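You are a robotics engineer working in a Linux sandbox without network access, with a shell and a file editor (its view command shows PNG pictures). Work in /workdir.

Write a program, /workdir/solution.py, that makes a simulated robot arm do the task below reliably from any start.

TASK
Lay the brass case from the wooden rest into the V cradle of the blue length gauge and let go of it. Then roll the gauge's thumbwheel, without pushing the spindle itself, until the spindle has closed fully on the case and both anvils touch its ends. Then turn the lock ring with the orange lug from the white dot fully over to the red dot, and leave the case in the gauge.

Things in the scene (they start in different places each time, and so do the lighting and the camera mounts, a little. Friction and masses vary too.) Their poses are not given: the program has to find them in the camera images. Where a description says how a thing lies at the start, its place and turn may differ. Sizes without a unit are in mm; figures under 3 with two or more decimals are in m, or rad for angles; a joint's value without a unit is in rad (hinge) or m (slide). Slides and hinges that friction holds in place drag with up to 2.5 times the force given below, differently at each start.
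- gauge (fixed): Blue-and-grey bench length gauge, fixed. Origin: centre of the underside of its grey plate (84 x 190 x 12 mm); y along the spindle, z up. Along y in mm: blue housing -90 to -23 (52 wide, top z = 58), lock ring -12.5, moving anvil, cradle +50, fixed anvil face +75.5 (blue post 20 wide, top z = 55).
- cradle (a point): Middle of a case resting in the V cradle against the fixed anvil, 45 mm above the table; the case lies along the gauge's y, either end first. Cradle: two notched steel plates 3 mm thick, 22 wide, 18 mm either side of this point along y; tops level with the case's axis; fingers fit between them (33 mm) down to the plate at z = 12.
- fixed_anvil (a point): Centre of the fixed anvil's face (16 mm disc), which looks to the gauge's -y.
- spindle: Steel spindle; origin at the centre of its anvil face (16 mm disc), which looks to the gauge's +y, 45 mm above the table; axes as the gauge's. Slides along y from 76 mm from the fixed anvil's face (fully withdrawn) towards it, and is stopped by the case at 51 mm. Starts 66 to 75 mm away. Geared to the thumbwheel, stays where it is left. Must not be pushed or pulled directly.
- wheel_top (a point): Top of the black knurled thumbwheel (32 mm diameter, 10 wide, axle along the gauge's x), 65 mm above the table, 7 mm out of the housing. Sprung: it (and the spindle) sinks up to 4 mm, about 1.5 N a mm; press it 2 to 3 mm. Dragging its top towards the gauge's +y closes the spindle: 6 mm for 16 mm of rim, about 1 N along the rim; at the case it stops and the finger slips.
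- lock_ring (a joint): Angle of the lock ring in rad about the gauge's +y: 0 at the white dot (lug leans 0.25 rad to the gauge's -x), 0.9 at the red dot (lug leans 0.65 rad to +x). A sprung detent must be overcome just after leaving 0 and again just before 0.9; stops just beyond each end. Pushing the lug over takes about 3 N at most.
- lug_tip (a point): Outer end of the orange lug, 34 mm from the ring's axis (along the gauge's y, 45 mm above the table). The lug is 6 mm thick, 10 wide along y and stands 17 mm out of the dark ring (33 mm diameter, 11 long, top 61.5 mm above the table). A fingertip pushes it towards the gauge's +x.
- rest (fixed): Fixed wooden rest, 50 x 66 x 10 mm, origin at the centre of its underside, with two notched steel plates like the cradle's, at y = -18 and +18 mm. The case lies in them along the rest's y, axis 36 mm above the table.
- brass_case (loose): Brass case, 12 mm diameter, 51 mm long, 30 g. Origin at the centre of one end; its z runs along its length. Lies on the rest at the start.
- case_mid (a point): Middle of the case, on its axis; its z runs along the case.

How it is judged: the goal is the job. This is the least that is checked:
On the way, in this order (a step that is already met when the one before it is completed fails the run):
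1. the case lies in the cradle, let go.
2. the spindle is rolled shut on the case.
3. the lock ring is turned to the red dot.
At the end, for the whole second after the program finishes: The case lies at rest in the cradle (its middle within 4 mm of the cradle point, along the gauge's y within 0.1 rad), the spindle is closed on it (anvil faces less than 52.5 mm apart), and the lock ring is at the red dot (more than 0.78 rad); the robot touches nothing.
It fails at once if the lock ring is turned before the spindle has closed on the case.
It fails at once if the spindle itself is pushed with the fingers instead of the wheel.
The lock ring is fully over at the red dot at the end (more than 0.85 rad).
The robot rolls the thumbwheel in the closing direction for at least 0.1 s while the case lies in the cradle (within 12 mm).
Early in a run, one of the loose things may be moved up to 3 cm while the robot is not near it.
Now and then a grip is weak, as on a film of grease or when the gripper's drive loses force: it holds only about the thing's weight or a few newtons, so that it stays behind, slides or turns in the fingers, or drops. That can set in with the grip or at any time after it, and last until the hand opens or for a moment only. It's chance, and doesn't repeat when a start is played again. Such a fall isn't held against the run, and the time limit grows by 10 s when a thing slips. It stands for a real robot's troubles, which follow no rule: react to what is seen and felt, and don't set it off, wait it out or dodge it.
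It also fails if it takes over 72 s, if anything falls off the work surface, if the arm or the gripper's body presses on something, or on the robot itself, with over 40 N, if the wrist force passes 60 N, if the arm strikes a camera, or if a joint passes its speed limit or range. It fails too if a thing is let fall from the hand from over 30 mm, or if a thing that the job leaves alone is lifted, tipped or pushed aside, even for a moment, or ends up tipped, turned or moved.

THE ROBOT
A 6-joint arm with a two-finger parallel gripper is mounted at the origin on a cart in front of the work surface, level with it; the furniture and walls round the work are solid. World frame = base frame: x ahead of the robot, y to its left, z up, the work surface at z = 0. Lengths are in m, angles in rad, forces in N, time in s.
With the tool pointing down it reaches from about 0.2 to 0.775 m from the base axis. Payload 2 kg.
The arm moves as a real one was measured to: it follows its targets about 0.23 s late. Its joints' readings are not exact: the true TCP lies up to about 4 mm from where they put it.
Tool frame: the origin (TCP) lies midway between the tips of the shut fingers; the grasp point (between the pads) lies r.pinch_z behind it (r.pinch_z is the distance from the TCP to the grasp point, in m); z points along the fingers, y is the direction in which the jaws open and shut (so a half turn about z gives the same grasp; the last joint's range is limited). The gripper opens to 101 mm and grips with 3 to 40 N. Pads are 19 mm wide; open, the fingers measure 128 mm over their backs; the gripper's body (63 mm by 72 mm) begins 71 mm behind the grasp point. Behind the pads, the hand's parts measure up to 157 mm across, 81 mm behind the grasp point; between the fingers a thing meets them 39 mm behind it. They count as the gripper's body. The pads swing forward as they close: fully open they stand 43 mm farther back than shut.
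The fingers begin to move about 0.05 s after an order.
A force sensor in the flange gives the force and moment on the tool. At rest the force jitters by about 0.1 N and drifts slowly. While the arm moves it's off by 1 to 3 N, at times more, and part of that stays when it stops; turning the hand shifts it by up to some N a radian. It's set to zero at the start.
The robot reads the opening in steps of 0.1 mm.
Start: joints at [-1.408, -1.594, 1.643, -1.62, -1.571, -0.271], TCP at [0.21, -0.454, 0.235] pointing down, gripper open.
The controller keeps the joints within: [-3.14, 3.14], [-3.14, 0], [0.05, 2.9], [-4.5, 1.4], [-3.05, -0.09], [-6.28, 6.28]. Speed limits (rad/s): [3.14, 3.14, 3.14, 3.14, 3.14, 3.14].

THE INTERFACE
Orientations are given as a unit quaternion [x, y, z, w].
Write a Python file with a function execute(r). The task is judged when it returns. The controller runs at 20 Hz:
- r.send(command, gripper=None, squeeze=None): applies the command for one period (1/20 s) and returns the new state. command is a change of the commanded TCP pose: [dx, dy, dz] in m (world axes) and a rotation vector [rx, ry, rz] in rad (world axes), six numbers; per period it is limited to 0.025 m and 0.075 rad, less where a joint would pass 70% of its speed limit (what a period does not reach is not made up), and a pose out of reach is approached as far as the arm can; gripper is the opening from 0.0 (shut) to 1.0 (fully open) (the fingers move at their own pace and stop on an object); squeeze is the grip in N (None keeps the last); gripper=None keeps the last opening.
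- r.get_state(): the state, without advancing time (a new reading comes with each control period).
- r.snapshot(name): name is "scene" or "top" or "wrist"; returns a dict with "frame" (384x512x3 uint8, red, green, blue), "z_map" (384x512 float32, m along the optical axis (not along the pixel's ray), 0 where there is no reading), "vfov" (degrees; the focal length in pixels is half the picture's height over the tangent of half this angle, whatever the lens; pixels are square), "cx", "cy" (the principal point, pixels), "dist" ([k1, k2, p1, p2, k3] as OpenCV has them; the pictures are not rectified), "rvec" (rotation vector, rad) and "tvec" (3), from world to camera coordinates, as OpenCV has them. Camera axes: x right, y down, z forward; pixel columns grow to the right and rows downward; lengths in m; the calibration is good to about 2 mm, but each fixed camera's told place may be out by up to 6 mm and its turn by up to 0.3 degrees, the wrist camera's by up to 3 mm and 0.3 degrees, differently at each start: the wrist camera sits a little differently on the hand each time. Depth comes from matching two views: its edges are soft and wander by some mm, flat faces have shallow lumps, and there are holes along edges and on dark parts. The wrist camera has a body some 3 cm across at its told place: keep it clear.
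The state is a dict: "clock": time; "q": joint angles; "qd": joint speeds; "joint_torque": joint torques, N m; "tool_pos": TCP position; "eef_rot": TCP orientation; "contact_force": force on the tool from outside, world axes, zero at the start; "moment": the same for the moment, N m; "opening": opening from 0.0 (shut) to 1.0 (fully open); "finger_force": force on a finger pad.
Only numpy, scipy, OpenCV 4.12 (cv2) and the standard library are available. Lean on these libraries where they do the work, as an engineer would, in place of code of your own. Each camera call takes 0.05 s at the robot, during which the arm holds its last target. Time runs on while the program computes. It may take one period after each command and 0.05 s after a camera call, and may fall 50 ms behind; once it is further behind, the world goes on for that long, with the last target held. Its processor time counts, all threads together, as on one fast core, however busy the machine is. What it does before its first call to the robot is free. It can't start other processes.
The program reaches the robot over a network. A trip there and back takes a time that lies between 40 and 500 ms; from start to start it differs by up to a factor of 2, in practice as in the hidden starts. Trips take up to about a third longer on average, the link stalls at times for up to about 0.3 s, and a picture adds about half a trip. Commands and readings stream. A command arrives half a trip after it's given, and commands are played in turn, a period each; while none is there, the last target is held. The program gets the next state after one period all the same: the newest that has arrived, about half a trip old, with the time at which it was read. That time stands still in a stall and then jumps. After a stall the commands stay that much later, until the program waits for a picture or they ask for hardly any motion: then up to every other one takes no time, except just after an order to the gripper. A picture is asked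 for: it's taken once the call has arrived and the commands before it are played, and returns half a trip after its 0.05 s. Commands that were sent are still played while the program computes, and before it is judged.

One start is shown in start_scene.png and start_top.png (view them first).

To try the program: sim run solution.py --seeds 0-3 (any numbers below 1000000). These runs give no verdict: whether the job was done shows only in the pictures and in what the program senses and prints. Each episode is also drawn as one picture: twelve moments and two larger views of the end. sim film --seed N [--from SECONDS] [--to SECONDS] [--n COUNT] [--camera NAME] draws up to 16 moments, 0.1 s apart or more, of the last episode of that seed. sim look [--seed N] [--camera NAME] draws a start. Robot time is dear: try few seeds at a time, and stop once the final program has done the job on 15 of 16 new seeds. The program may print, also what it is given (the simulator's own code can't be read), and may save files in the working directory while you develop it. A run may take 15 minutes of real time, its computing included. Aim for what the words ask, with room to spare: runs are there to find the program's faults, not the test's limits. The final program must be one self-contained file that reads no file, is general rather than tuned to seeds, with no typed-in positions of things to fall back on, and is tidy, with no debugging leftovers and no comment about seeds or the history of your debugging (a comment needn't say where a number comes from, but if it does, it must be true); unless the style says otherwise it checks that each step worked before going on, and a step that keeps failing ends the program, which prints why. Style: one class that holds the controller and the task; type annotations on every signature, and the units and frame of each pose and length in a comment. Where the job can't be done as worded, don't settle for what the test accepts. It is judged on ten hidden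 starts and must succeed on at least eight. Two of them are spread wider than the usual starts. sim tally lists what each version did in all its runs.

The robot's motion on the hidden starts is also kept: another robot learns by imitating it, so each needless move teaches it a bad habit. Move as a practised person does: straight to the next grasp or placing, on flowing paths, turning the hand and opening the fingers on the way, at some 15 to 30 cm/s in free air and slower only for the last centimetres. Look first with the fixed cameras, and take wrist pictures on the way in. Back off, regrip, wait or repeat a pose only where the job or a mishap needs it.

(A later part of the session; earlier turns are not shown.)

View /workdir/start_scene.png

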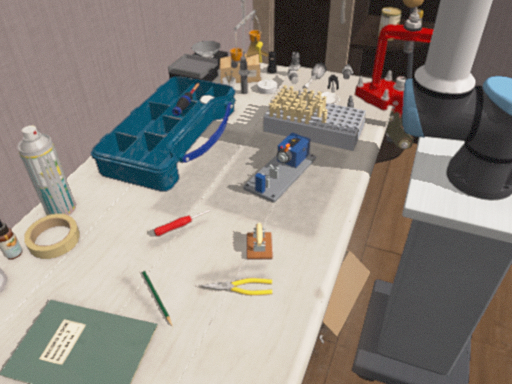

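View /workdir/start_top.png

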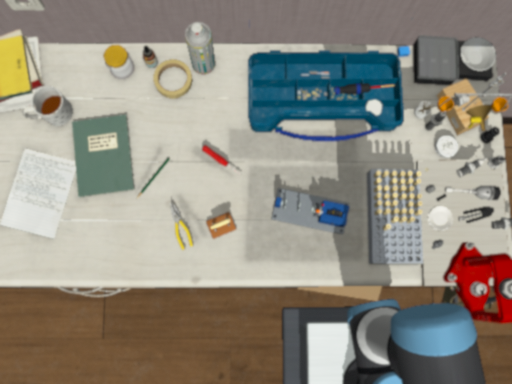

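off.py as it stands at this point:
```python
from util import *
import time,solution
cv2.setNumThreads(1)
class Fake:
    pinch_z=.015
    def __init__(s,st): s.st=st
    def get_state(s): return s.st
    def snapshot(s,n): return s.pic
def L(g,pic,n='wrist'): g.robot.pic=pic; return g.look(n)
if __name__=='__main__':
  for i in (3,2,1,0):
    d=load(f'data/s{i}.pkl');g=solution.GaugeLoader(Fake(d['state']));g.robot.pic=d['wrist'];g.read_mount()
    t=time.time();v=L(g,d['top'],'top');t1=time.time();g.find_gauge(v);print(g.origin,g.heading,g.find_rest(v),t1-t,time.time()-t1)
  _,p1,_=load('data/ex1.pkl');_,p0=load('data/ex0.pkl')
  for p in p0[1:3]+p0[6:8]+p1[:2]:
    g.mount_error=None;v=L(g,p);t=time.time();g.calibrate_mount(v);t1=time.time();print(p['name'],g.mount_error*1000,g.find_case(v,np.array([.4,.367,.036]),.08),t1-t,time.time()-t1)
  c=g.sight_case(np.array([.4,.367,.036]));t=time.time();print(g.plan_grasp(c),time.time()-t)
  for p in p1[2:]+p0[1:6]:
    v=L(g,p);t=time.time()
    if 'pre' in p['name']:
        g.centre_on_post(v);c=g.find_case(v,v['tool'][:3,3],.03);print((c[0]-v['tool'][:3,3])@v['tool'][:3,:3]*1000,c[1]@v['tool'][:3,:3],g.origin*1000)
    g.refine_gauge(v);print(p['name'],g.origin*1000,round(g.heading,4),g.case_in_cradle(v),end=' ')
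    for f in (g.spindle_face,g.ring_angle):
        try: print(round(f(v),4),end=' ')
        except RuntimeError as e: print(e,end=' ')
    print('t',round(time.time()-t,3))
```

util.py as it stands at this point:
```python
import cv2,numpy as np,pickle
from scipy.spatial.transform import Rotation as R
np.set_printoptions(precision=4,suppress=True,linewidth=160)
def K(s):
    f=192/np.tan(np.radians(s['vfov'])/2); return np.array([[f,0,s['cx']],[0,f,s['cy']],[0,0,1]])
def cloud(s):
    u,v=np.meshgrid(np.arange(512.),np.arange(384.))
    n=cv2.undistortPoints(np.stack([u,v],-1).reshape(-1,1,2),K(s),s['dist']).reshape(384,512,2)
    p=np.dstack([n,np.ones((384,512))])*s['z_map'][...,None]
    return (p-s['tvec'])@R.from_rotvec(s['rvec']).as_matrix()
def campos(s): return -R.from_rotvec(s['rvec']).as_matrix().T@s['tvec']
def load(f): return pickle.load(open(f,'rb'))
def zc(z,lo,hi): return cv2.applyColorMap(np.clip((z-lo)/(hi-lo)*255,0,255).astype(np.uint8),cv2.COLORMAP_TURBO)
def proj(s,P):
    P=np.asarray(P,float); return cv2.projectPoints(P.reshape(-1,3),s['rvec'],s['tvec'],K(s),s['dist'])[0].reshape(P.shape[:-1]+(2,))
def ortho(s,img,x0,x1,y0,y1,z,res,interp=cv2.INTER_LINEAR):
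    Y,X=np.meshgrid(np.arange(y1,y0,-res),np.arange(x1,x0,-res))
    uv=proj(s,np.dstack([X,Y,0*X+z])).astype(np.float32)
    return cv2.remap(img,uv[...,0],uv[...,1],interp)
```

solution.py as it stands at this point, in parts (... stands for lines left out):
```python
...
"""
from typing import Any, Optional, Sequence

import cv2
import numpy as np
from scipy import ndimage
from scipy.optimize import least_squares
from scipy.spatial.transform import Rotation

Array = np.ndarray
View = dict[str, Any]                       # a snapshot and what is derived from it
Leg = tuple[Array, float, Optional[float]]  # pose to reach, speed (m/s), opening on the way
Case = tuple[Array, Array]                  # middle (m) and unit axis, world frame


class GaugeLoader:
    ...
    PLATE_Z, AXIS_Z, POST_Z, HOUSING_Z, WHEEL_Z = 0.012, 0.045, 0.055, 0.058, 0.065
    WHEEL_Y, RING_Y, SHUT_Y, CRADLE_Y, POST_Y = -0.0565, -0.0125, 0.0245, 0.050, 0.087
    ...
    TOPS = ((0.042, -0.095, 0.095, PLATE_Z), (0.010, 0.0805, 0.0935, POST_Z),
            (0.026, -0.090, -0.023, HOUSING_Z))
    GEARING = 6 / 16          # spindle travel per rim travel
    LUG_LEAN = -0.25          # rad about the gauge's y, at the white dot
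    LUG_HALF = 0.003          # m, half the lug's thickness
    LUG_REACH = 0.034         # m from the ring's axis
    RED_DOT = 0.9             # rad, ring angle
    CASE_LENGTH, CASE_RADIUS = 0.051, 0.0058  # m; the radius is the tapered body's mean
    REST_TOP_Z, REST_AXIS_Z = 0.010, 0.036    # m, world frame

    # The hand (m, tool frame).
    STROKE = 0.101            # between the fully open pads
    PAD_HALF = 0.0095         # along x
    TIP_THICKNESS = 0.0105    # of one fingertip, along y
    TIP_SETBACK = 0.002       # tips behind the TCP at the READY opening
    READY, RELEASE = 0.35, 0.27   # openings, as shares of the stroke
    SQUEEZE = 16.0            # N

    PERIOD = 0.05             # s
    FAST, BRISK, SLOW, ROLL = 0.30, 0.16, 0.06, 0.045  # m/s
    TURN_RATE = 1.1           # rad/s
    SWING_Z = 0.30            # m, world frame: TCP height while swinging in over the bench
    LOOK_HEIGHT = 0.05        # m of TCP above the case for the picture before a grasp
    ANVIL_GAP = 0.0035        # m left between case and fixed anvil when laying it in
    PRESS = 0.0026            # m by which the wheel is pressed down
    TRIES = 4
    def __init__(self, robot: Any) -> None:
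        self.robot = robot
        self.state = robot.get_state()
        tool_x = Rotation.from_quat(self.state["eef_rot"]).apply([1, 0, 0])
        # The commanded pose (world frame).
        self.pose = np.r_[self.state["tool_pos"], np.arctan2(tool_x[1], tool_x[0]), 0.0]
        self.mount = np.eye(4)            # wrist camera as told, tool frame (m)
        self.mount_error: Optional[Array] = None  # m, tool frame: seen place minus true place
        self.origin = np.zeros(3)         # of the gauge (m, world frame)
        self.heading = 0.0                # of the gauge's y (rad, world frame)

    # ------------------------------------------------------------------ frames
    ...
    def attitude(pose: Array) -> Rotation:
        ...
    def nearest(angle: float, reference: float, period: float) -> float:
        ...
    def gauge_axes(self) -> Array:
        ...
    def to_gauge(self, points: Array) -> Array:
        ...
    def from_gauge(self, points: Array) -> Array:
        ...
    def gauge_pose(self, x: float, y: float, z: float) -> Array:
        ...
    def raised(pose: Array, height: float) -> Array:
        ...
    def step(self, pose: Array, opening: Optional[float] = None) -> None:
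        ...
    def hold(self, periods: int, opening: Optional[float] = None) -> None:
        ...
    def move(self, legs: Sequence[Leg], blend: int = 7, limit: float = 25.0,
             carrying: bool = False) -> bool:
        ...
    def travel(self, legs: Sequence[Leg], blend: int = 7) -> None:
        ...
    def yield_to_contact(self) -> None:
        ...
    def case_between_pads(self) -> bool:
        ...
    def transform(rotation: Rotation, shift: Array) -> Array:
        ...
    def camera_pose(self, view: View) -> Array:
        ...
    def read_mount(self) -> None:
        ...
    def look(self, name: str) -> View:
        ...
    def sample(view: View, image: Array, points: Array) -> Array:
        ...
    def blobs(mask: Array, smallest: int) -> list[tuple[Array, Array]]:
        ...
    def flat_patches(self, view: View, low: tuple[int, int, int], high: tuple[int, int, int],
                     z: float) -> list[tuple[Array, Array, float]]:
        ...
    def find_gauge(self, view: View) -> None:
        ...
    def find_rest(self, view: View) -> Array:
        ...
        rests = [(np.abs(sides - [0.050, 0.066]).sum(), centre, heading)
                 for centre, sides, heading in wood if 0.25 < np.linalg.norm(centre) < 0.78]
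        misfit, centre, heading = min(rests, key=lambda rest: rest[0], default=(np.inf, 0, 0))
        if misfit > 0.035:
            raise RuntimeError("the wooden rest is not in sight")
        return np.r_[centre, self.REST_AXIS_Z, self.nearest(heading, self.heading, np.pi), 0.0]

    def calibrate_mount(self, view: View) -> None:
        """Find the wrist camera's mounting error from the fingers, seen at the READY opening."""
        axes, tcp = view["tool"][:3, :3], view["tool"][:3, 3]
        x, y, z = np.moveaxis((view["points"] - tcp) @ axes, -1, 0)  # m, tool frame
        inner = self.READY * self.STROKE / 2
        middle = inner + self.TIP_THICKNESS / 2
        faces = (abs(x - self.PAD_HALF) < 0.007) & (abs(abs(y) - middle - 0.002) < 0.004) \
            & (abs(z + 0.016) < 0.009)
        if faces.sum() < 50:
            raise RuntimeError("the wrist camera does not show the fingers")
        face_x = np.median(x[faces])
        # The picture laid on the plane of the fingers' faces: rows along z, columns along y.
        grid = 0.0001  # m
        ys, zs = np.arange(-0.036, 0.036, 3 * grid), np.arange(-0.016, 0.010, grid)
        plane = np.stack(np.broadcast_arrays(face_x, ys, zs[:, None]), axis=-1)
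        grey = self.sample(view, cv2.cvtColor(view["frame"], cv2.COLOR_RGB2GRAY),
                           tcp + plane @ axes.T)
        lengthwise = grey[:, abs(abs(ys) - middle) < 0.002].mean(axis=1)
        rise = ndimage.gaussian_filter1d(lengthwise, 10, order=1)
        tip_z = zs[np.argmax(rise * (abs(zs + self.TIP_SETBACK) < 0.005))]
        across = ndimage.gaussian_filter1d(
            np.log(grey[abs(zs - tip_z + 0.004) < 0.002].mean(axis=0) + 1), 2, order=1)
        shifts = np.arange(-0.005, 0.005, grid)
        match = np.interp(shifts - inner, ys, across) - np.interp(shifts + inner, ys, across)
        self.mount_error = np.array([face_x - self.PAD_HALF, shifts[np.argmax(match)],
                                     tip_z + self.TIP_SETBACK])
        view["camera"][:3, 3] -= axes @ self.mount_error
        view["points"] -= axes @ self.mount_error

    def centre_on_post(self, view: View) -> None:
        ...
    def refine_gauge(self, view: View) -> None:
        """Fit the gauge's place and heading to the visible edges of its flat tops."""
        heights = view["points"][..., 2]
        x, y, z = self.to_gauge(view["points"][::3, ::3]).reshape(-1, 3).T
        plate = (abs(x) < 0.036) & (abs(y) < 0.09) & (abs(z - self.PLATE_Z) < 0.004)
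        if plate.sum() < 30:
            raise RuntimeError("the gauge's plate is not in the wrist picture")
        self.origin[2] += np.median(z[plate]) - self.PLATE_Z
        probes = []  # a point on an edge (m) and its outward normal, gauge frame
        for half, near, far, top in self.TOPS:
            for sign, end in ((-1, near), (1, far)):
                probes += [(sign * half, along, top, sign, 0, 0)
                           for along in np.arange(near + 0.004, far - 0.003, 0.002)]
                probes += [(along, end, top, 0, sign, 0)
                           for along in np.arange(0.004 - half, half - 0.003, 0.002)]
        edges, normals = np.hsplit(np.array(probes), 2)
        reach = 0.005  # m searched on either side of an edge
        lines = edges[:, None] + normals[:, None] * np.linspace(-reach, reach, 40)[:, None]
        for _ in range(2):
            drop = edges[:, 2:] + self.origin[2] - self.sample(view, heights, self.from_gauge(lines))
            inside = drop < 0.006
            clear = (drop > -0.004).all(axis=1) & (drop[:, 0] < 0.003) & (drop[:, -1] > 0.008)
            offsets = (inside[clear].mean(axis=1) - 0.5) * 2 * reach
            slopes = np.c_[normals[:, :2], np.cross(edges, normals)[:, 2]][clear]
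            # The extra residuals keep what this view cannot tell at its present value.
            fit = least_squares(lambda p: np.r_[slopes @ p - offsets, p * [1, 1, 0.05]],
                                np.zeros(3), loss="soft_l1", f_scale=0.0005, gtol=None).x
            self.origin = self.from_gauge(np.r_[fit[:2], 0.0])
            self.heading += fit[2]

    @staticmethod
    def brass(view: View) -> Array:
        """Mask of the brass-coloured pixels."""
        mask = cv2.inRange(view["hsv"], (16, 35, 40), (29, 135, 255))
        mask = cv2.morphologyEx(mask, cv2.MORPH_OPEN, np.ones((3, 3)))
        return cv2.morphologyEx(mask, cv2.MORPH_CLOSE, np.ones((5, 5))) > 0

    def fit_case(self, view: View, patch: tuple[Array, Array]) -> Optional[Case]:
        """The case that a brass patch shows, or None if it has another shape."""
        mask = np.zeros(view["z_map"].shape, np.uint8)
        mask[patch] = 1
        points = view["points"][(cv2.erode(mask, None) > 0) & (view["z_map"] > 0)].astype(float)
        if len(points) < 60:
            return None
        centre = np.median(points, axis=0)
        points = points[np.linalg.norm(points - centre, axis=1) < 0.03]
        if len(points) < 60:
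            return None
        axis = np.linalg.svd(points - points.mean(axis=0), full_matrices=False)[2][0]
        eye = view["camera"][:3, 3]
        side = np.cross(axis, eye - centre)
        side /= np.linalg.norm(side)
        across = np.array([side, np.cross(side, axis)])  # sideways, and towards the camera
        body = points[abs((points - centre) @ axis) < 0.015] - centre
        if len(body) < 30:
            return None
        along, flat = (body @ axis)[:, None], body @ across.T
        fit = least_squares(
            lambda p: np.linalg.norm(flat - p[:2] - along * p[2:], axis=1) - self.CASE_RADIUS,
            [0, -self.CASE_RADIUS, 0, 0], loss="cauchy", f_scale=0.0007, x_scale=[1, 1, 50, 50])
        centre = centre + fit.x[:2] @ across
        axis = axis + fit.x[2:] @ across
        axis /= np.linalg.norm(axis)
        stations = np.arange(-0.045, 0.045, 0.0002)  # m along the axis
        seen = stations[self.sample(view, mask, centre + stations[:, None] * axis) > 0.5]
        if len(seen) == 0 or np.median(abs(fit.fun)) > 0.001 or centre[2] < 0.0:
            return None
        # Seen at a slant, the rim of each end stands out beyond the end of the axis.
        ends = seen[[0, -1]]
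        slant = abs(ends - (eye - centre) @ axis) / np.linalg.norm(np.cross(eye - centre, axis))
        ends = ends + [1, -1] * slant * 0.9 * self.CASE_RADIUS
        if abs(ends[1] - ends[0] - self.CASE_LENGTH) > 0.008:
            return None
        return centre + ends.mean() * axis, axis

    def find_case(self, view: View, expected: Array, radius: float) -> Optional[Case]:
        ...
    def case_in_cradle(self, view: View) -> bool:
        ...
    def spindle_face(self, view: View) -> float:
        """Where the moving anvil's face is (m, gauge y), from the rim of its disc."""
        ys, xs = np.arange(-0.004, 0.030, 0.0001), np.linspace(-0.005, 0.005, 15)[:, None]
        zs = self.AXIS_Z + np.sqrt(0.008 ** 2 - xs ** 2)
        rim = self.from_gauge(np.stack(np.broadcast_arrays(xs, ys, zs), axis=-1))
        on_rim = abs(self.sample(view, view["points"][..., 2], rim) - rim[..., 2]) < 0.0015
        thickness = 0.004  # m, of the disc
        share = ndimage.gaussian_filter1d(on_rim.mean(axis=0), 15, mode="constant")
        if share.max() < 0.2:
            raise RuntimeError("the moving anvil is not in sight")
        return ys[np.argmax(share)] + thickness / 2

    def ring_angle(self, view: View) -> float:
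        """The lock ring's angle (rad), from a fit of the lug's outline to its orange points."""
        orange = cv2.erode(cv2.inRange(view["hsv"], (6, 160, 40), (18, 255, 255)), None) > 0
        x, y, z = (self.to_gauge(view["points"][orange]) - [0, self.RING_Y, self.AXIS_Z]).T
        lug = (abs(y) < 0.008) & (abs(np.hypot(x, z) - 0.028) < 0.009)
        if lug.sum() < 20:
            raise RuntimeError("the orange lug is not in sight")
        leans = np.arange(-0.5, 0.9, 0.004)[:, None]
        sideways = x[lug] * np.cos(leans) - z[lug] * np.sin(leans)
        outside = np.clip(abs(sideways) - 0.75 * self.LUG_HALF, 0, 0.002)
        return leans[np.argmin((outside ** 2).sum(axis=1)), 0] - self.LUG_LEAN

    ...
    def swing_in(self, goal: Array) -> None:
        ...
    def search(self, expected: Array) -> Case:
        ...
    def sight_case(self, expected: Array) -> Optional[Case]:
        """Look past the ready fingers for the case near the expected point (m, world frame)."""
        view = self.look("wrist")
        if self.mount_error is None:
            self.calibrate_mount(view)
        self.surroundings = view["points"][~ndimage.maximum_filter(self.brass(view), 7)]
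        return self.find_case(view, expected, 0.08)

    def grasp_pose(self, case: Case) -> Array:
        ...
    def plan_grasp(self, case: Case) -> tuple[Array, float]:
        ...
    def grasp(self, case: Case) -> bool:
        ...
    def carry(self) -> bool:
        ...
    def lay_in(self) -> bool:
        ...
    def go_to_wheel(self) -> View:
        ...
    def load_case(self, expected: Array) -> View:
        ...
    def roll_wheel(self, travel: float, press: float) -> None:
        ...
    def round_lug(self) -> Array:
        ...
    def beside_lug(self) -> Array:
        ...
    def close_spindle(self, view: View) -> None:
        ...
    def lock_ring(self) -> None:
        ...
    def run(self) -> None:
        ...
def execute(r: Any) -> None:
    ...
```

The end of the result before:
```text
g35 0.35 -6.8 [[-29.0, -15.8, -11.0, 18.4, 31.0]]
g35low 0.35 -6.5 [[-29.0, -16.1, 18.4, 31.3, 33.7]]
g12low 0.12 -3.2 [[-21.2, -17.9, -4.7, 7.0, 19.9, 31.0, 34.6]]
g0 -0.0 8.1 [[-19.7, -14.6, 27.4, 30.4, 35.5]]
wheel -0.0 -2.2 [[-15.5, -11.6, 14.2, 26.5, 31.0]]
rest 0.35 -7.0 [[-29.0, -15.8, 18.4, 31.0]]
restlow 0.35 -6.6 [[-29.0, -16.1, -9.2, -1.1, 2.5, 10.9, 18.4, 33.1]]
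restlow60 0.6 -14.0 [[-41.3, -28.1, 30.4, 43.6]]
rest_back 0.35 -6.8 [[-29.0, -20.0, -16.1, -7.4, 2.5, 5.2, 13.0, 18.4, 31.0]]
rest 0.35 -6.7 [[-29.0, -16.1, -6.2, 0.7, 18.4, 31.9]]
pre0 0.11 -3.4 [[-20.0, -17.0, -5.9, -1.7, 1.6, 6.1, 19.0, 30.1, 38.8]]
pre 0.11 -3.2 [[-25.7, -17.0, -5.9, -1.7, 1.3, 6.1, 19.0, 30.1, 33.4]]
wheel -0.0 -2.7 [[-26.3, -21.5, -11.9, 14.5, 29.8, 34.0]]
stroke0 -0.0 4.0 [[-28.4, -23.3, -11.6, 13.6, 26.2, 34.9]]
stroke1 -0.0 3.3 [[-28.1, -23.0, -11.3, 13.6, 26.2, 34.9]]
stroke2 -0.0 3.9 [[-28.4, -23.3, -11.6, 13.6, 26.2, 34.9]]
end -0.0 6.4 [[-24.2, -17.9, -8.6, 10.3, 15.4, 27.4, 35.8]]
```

```bash
cd /workdir; python3 - <<'E'
s=open('solution.py').read()
s=s.replace("TIP_SETBACK = 0.002       # tips behind the TCP at the READY opening","TIP_SETBACK = 0.0067      # of the tips' visible edge behind the TCP at the READY opening")
a=s.index("    def fit_case(");b=s.index("        stations = np.arange(-0.045")
s=s[:a]+'''    def fit_case(self, view: View, patch: tuple[Array, Array]) -> Optional[Case]:
        """The case that a brass patch shows, or None if it has another shape."""
        mask = np.zeros(view["z_map"].shape, np.uint8)
        mask[patch] = 1
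        eye = view["camera"][:3, 3]
        # The outline gives the plane through the camera and the case's axis ...
        rays = view["rays"][patch].astype(float)
        sight, along, side = np.linalg.svd(rays, full_matrices=False)[2]
        sight *= np.sign(sight @ rays[0])
        # ... and the depth along the case's back gives the axis within that plane.
        back = view["points"][cv2.erode(mask, None) > 0] - eye
        back = back[abs(back @ side) < 0.0025]
        if len(back) < 40:
            return None
        back = back[abs(back @ along - np.median(back @ along)) < 0.013]
        if len(back) < 20:
            return None
        back = back[::1 + len(back) // 300]
        slope, depth = siegelslopes(back @ sight, back @ along)
        axis = (along + slope * sight) / np.hypot(1, slope)
        centre = eye + (depth + 0.97 * self.CASE_RADIUS * np.hypot(1, slope)) * sight
        centre += (back.mean(axis=0) + eye - centre) @ axis * axis
'''+s[b:]
s=s.replace("if len(seen) == 0 or np.median(abs(fit.fun)) > 0.001 or centre[2] < 0.0:","width = np.sqrt(12) * np.std(rays @ side) * np.median(view[\"z_map\"][patch])  # m\n        if len(seen) == 0 or not 0.008 < width < 0.016 or centre[2] < -0.002:")
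s=s.replace("import Rotation\n","import Rotation\nfrom scipy.stats import siegelslopes\n")
s=s.replace('''        self.surroundings = view["points"][~ndimage.maximum_filter(self.brass(view), 7)]
''','''        # Depth is smeared across outlines, so only smooth parts count as things in the way.
        jump = cv2.morphologyEx(cv2.medianBlur(view["z_map"], 3), cv2.MORPH_GRADIENT, None)
        self.surroundings = view["points"][(jump < 0.005)
                                           & ~ndimage.maximum_filter(self.brass(view), 7)]
''')
s=s.replace('''# of the gauge's y (rad, world frame)
''','''# of the gauge's y (rad, world frame)
        self.surroundings = np.empty((0, 3))  # points last seen round the case (m, world frame)
''')
open('solution.py','w').write(s)
E
python3 off.py
```

```text
[0.4367 0.1676 0.    ] 1.622241027856143 [0.4185 0.4089 0.036  1.3012 0.    ] 0.021750450134277344 0.006297588348388672
[0.464  0.1214 0.    ] 1.3261644473092709 [0.4758 0.377  0.036  1.2165 0.    ] 0.020130157470703125 0.005318164825439453
[0.4574 0.1609 0.    ] 1.8511887468448878 [0.4267 0.3584 0.036  1.5522 0.    ] 0.019623994827270508 0.0050199031829833984
[0.4763 0.1621 0.    ] 1.5181899828234071 [0.4006 0.3667 0.036  1.6849 0.    ] 0.017941951751708984 0.004702568054199219
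g35 [-2.264  1.2    0.1  ] None 0.03991532325744629 0.0014362335205078125
g35low [-2.1967  1.1     0.1   ] None 0.01874089241027832 0.0013401508331298828
rest [-2.2776  1.2    -0.    ] (array([0.3988, 0.3675, 0.037 ]), array([-0.1147,  0.9933, -0.0132])) 0.023496150970458984 0.005563020706176758
restlow [-2.2294  1.1     0.2   ] (array([0.3991, 0.3675, 0.0371]), array([-0.1158,  0.9921, -0.0484])) 0.019637107849121094 0.0031883716583251953
rest_back [-2.2609  1.2    -0.    ] (array([0.4003, 0.3687, 0.037 ]), array([ 0.1179, -0.993 ,  0.0089])) 0.019980192184448242 0.004045009613037109
rest [-2.2481  1.2    -0.    ] (array([0.3989, 0.3674, 0.0369]), array([-0.1102,  0.9936, -0.0255])) 0.017969846725463867 0.004004478454589844
(array([0.3989, 0.3674, 0.0219, 1.6813, 0.    ]), 0.35) 0.0055637359619140625
[  0.5331  -0.6995 -13.9369] [0.9995 0.0067 0.0303] [477.1865 162.4634   0.7283]
pre0 [477.1539 163.3535   1.0662] 1.5189 False 0.0072 the orange lug is not in sight t 0.017
[  0.8774  -0.6957 -14.0154] [-0.9996 -0.0069 -0.0262] [477.4277 162.0988   0.7056]
pre [477.2116 162.9196   1.0177] 1.5165 False the moving anvil is not in sight 0.062 t 0.019
wheel [477.96   162.9533   0.8865] 1.5218 True 0.0054 0.046 t 0.012
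stroke0 [477.9197 164.4031   0.8729] 1.5221 True 0.0141 0.054 t 0.012
stroke1 [477.901  164.2288   0.9032] 1.5228 True 0.0222 0.05 t 0.012
stroke2 [477.9177 164.4045   0.8734] 1.5213 True 0.0222 0.05 t 0.012
end [477.7898 162.9061   0.9494] 1.521 True 0.0232 0.878 t 0.012
g35 [477.6523 162.7611   1.303 ] 1.527 False 0.0068 0.038 t 0.012
g35low [477.9196 162.6944   1.0942] 1.5262 False 0.0066 0.03 t 0.012
g12low [477.2494 162.6216   1.1243] 1.5181 False 0.0067 0.058 t 0.012
g0 [477.6442 162.9522   1.1494] 1.521 False 0.0052 0.05 t 0.012
wheel [477.8689 162.4488   0.9081] 1.5217 False 0.0055 0.046 t 0.012
```

```bash
cd /workdir; python3 - <<'E'
s=open('solution.py').read()
s=s.replace('''        lines = edges[:, None] + normals[:, None] * np.linspace(-reach, reach, 40)[:, None]
''','''        step = 0.006   # m below a top at which its edge is taken
        lines = edges[:, None] + normals[:, None] * np.linspace(-reach, reach, 40)[:, None]
        facing = ((self.to_gauge(view["camera"][:3, 3]) - edges) * normals).sum(axis=1) > 0
        lines[facing, :, 2] -= step  # there the side wall is seen, not the outline of the top
''').replace("inside = drop < 0.006","inside = drop < step")
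s=s.replace("(drop[:, 0] < 0.003) & (drop[:, -1] > 0.008)","inside[:, 0] & ~inside[:, -1]")
s=s.replace('''        outside = np.clip(abs(sideways) - 0.75 * self.LUG_HALF, 0, 0.002)
        return leans[np.argmin((outside ** 2).sum(axis=1)), 0] - self.LUG_LEAN
''','''        outwards = x[lug] * np.sin(leans) + z[lug] * np.cos(leans)
        off = np.maximum(abs(sideways) - self.LUG_HALF, outwards - self.LUG_REACH)
        return leans[np.argmin(np.minimum(off ** 2, 0.002 ** 2).sum(axis=1)), 0] - self.LUG_LEAN
''').replace("thickness = 0.004  # m","thickness = 0.005  # m")
s=s.replace("lug = (abs(y) < 0.008) & (abs(np.hypot(x, z) - 0.028) < 0.009)","lug = (abs(y) < 0.0035) & (abs(np.hypot(x, z) - 0.028) < 0.009)")
open('solution.py','w').write(s)
E
python3 off.py | tail -14
cat > harness_tail.py <<'E'

import pickle, time
class Rec:
    def __init__(s,r): s.r=r; s.pinch_z=r.pinch_z; s.log=[]; s.pics=[]; s.hook=None
    def get_state(s): return s.r.get_state()
    def send(s,c,gripper=None,squeeze=None):
        if s.hook: gripper,squeeze=s.hook(s,gripper,squeeze)
        st=s.r.send(c,gripper=gripper,squeeze=squeeze); s.log.append((s.g.pose.copy(),st,s.phase)); return st
    def snapshot(s,n):
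        p=s.r.snapshot(n); s.pics.append(dict(p,name=n,state=s.r.get_state(),phase=s.phase,origin=s.g.origin.copy(),heading=s.g.heading)); return p
HOOK=None
def execute(r):
    cv2.setNumThreads(1); np.set_printoptions(precision=4,suppress=True,linewidth=200)
    rec=Rec(r); g=rec.g=GaugeLoader(rec); rec.phase=''; rec.hook=HOOK
    def wrap(n,show):
        f=getattr(g,n)
        def w(*a,**k):
            if show is None: rec.phase=n
            o=f(*a,**k)
            if show: print('%.1f'%g.state['clock'],n,show(o))
            return o
        setattr(g,n,w)
    for n in 'swing_in search grasp carry lay_in go_to_wheel roll_wheel lock_ring'.split(): wrap(n,None)
    for n in 'find_rest find_case plan_grasp case_in_cradle'.split(): wrap(n,lambda o:o)
    for n in 'spindle_face ring_angle'.split(): wrap(n,lambda o:round(o,4))
    for n in 'find_gauge refine_gauge'.split(): wrap(n,lambda o:(g.origin,round(float(g.heading),4)))
    wrap('calibrate_mount',lambda o:g.mount_error)
    try: g.run(); print('DONE')
    except RuntimeError as e: print('STOPPED',e)
    finally:
        f='/workdir/data/r%d.pkl'%time.time_ns(); print('FILE',f)
        pickle.dump(dict(log=rec.log,pics=rec.pics,origin=g.origin,heading=g.heading,err=g.mount_error,mount=g.mount),open(f,'wb'))
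E
cat > go.sh <<'E'
#!/bin/bash
# usage: go.sh seeds [hook file]
cat solution.py harness_tail.py $2 > trial.py
sim run trial.py --seeds $1 | tee last.txt | grep -v FILE
awk '/^seed .*:/{s=$2+0} /FILE/{system("mv "$2" data/run"s".pkl")}' last.txt
E
chmod +x go.sh; bash go.sh 0-2
```

```text
[  0.5331  -0.6995 -13.9369] [0.9995 0.0067 0.0303] [477.1865 162.4634   0.7283]
pre0 [477.0748 161.8265   1.0662] 1.5191 False 0.0092 the orange lug is not in sight t 0.033
[  0.8774  -0.6957 -14.0154] [-0.9996 -0.0069 -0.0262] [477.438  162.0983   0.7056]
pre [477.128  161.7661   1.0177] 1.5162 False the moving anvil is not in sight 0.01 t 0.018
wheel [477.8771 161.6745   0.8878] 1.5233 True 0.0071 0.01 t 0.014
stroke0 [477.8206 162.2389   0.8732] 1.522 True 0.0168 0.022 t 0.014
stroke1 [477.806 162.266   0.904] 1.5227 True 0.0247 0.022 t 0.014
stroke2 [477.8216 162.3237   0.8747] 1.5209 True 0.0247 0.014 t 0.014
end [477.7519 161.9737   0.951 ] 1.5217 True 0.0247 0.934 t 0.014
g35 [477.6121 161.777    1.3023] 1.5271 False 0.0083 -0.018 t 0.013
g35low [477.8634 161.7528   1.0914] 1.5256 False 0.008 -0.018 t 0.013
g12low [477.2172 161.7233   1.1162] 1.5182 False 0.0081 0.01 t 0.013
g0 [477.5199 160.8525   1.1494] 1.5211 False 0.0078 0.006 t 0.013
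wheel [477.85   161.9571   0.9187] 1.522 False 0.0065 0.022 t 0.014
seed 0: ran (19.97 s, 0.08 s of it while the program computed)
  peaks (forces smoothed over 0.04 s; joint_speed as a share of its limit): {'wrist_N': 6.5, 'joint_speed': 0.19}
  printed:
    0.0 find_gauge (array([0.4763, 0.1621, 0.    ]), 1.5176)
    0.0 find_rest [0.4006 0.3667 0.036  1.6849 0.    ]
    4.4 calibrate_mount [-0.0023  0.0012  0.0001]
    4.4 find_case (array([0.399 , 0.3676, 0.0371]), array([-0.1157,  0.9932, -0.0157]))
    4.4 plan_grasp (array([0.399 , 0.3676, 0.0221, 1.6867, 0.    ]), 0.35)
    7.7 refine_gauge (array([0.4772, 0.1618, 0.0011]), 1.518)
    7.7 find_case (array([0.4768, 0.2108, 0.0882]), array([-0.0579, -0.9978,  0.0335]))
    10.7 refine_gauge (array([0.4779, 0.1617, 0.001 ]), 1.5245)
    10.7 case_in_cradle True
    10.7 spindle_face 0.0068
    14.9 refine_gauge (array([0.4772, 0.1611, 0.0011]), 1.5187)
    14.9 case_in_cradle True
    14.9 spindle_face 0.0259
    16.7 ring_angle 0.854
    the ring is at 0.85 rad: pushing on
    17.6 ring_angle 0.934
    DONE
seed 1: ran (20.16 s, 0.08 s of it while the program computed)
  peaks (forces smoothed over 0.04 s; joint_speed as a share of its limit): {'wrist_N': 3.65, 'joint_speed': 0.3}
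  printed:
    0.0 find_gauge (array([0.4571, 0.1608, 0.    ]), 1.8473)
    0.0 find_rest [0.4267 0.3584 0.036  1.5522 0.    ]
    4.5 calibrate_mount [-0.0022 -0.0018  0.0011]
    4.5 find_case (array([0.4342, 0.35  , 0.0371]), array([-0.0644, -0.9977,  0.0186]))
    4.5 plan_grasp (array([0.4342, 0.35  , 0.0221, 1.5063, 0.    ]), 0.35)
    7.6 refine_gauge (array([0.466 , 0.1532, 0.0015]), 1.8335)
    7.6 find_case (array([0.4439, 0.2077, 0.0883]), array([-0.2594,  0.9657, -0.011 ]))
    10.7 refine_gauge (array([0.4667, 0.1533, 0.001 ]), 1.8369)
    10.7 case_in_cradle True
    10.7 spindle_face 0.0035
    16.1 refine_gauge (array([0.4661, 0.1529, 0.0013]), 1.836)
    16.1 case_in_cradle True
    16.1 spindle_face 0.0249
    17.9 ring_angle 0.938
    DONE
seed 2: ran (20.25 s, 0.08 s of it while the program computed)
  peaks (forces smoothed over 0.04 s; joint_speed as a share of its limit): {'wrist_N': 3.64, 'joint_speed': 0.18}
  printed:
    0.0 find_gauge (array([0.4641, 0.1222, 0.    ]), 1.3274)
    0.0 find_rest [0.4759 0.3772 0.036  1.2165 0.    ]
    4.6 calibrate_mount [-0.003   0.0009  0.0014]
    4.6 find_case (array([0.4735, 0.3784, 0.0369]), array([ 0.3523,  0.9357, -0.0187]))
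    4.6 plan_grasp (array([0.4735, 0.3784, 0.0219, 1.2107, 0.    ]), 0.35)
    8.0 refine_gauge (array([0.4639, 0.1203, 0.0012]), 1.3155)
    8.0 find_case (array([0.4747, 0.1701, 0.0878]), array([ 0.2445,  0.9693, -0.0254]))
    10.9 refine_gauge (array([0.465 , 0.1201, 0.0011]), 1.3206)
    10.9 case_in_cradle True
    10.9 spindle_face 0.0044
    16.3 refine_gauge (array([0.464 , 0.1198, 0.0015]), 1.3162)
    16.3 case_in_cradle True
    16.3 spindle_face 0.0254
    18.0 ring_angle 0.918
    DONE
seed 0 drawn, picture: /workdir/pics/film_9_0.png
seed 1 drawn, picture: /workdir/pics/film_9_1.png
seed 2 drawn, picture: /workdir/pics/film_9_2.png
3 run
```

```bash
cd /workdir; cat > plot.py <<'E'
from util import *
import sys
rows=[];pr=[]
for sd in sys.argv[1:]:
    d=load(f'data/run{sd}.pkl');M=R.from_euler('z',d['heading']-np.pi/2).as_matrix().T
    lg=[l for l in d['log'] if l[2] not in('swing_in',)];t=np.array([l[1]['clock'] for l in lg])
    P=np.array([M@(l[1]['tool_pos']-d['origin']) for l in lg])*1000;F=np.array([M@l[1]['contact_force'] for l in lg]);k=[i for i,l in enumerate(lg) if l[2]=='go_to_wheel'] or [0];F-=np.median(F[k],0)
    ff=np.array([l[1]['finger_force'] for l in lg]);op=np.array([l[1]['opening'] for l in lg])*101
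    im=np.full((480,1600,3),255,np.uint8);X=(t-t[0])/(t[-1]-t[0])*1590
    def pl(y,c): cv2.polylines(im,[np.c_[X,y].astype(np.int32)],False,c,1,cv2.LINE_AA)
    for v in(-10,-5,0,5,10): cv2.line(im,(0,380-v*9),(1600,380-v*9),(210,210,210))
    for v in(0,65,-56): cv2.line(im,(0,int(160-v*1.5)),(1600,int(160-v*1.5)),(210,210,210))
    for s in range(int(t[0])+1,int(t[-1])+1): cv2.putText(im,str(s),(int(np.interp(s,t,X)),475),0,.4,(0,0,0))
    for j,c in enumerate([(0,0,255),(0,160,0),(255,0,0)]): pl(160-P[:,j]*1.5,c);pl(380-F[:,j]*9,c)
    pl(380-ff*4.5,(0,0,0));pl(160-op*1.5,(200,0,200));cv2.putText(im,sd,(5,20),0,.7,(0,0,0));rows.append(im)
    f=[cv2.resize(p['frame'][:300,160:360,::-1],None,fx=1.5,fy=1.5,interpolation=cv2.INTER_CUBIC) for p in d['pics'][2:]];f=(f[:4]+f[-1:]*5)[:5];pr.append(np.hstack(f))
cv2.imwrite('a.png',np.vstack(rows));cv2.imwrite('b.png',np.vstack(pr))
E
python3 plot.py 0 1 2
```

View /workdir/a.png

View /workdir/b.png

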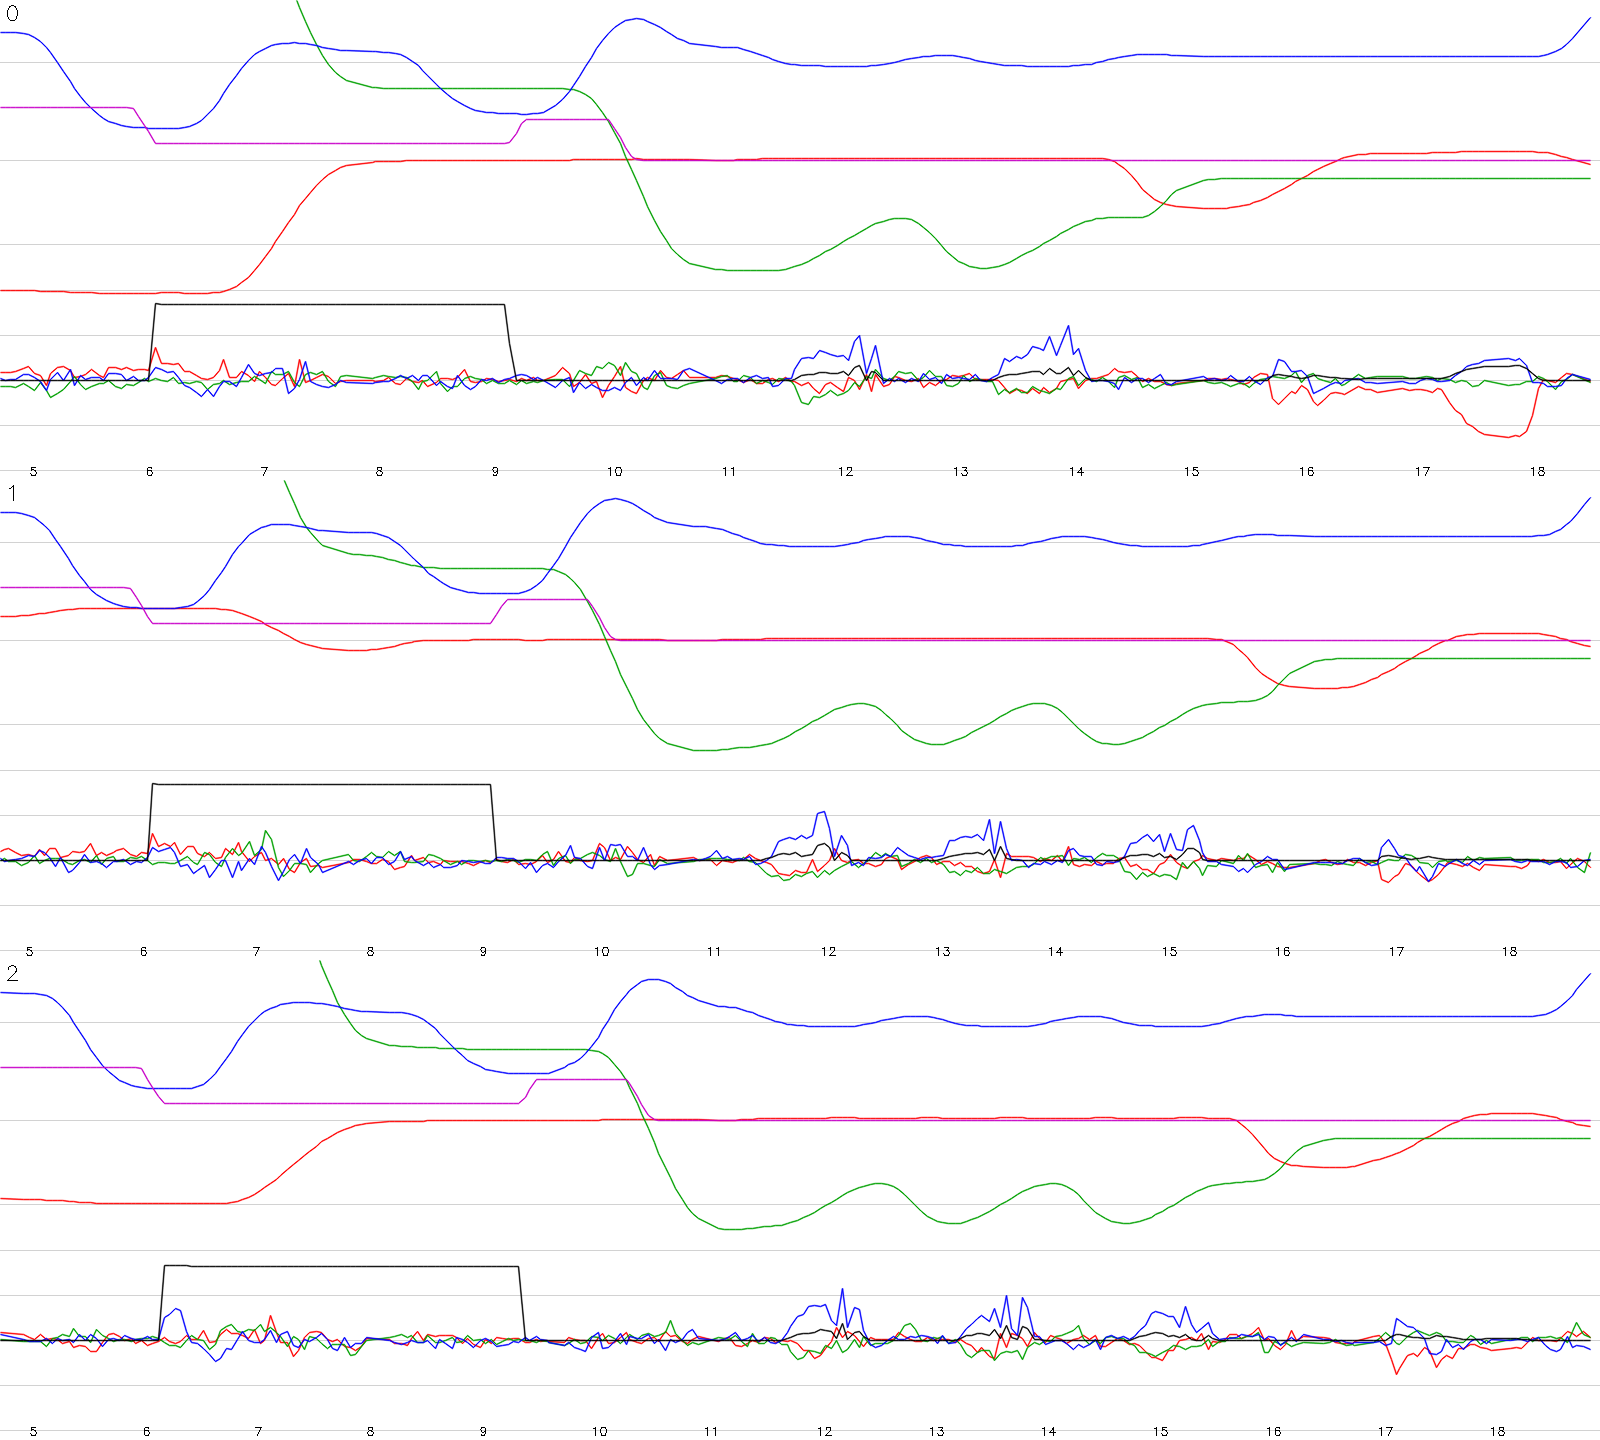

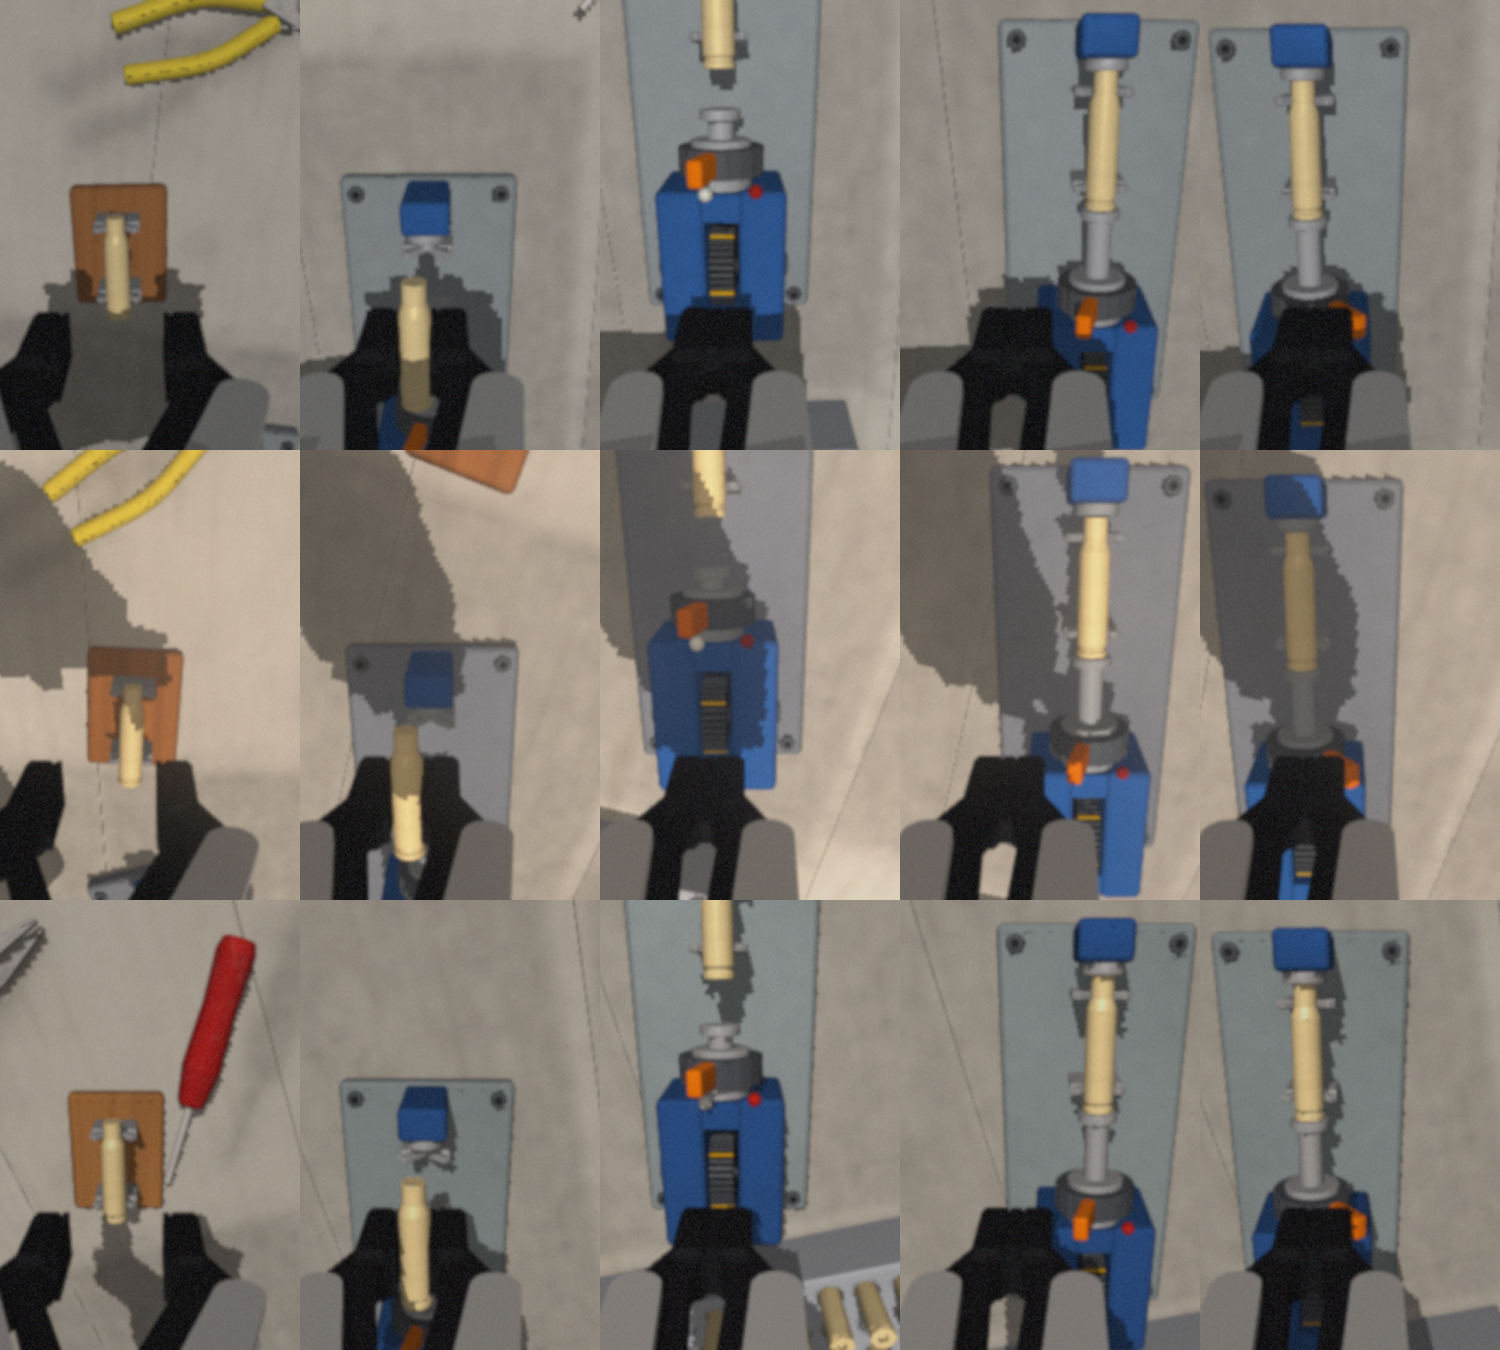

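```bash
cd /workdir; cat > an4.py <<'E'
from off import *
import sys
from scipy import ndimage
def setup(d):
    g=solution.GaugeLoader(Fake(d['log'][0][1]));g.mount=d['mount'];g.mount_error=d['err'];g.origin=d['origin'].copy();g.heading=d['heading'];return g
if __name__=='__main__':
  ims=[]
  for sd in sys.argv[1:]:
    d=load(f'data/run{sd}.pkl');g=setup(d);pics=d['pics'][4:7]
    if sd=='0': pics=[load('data/ex1.pkl')[1][i] for i in (7,8)]+pics
    for p in pics:
        v=L(g,p);g.refine_gauge(v)
        X,Y=np.meshgrid(np.arange(-.012,.012,.0001),np.arange(.096,.0,-.0001));W=g.from_gauge(np.dstack([X,Y,0*X+.051]))
        im=np.nan_to_num(np.dstack([g.sample(v,v['frame'][...,c],W) for c in (2,1,0)]))
        pr=((im[...,2]-im[...,0])/(im[...,2]+im[...,0]+1))[:,100:140].mean(1);gr=ndimage.gaussian_filter1d(pr,5,order=1);y=Y[:,0]*1000
        print(sd,p['phase'] if 'phase' in p else '', 'case ends',y[np.argmin(gr*(abs(y-23)<6))].round(1),y[np.argmax(gr*(abs(y-73)<4.5))].round(1),'post',y[np.argmax(gr*(abs(y-81)<2.5))].round(1),'face',round(g.spindle_face(v)*1000,1),g.origin*1000,g.to_gauge(v['camera'][:3,3])*1000)
        im=im.astype(np.uint8)
        for yy in(80.5,75.5,24.5): cv2.line(im,(0,int((96-yy)*10)),(60,int((96-yy)*10)),(0,255,0))
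        ims.append(im[:,20:200])
  cv2.imwrite('a.png',np.hstack(ims))
E
python3 an4.py 0 1 2
```

View /workdir/a.png

```text
0  case ends 23.7 74.1 post 96.0 face 24.8 [477.8127 162.2753   0.9747] [ 12.1496  54.5615 240.0705]
0  case ends 23.9 70.5 post 96.0 face 24.7 [477.753  161.9892   1.051 ] [  9.2562  49.2023 256.5788]
0 go_to_wheel case ends 19.9 96.0 post 96.0 face 6.8 [477.8553 161.6708   1.0209] [ 11.163   21.6774 248.7875]
0 roll_wheel case ends 25.0 76.1 post 80.6 face 25.9 [477.1804 161.0935   1.0628] [-20.6889  77.8073 241.535 ]
0 lock_ring case ends 24.9 76.1 post 80.6 face 26.0 [477.7857 161.0736   1.0888] [ 15.6715  81.1756 241.1688]
1 go_to_wheel case ends 21.0 96.0 post 96.0 face 3.5 [466.6635 153.31     0.9814] [ 14.0589  21.6759 250.1897]
1 roll_wheel case ends 23.8 75.3 post 80.1 face 24.9 [466.0819 152.8622   1.2842] [-17.0679  75.9027 242.4074]
1 lock_ring case ends 24.1 75.7 post 80.3 face 25.2 [466.6555 152.944    1.1831] [ 18.5747  81.2833 242.342 ]
2 go_to_wheel case ends 19.8 96.0 post 96.0 face 4.4 [464.9718 120.0814   1.1457] [ 11.1798  25.2134 251.7245]
2 roll_wheel case ends 24.5 75.4 post 80.5 face 25.4 [463.9599 119.8196   1.4539] [-20.0723  78.9312 242.5508]
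2 lock_ring case ends 24.6 75.6 post 80.4 face 25.4 [464.5898 119.6341   1.1661] [ 15.7756  81.9929 242.8115]
```

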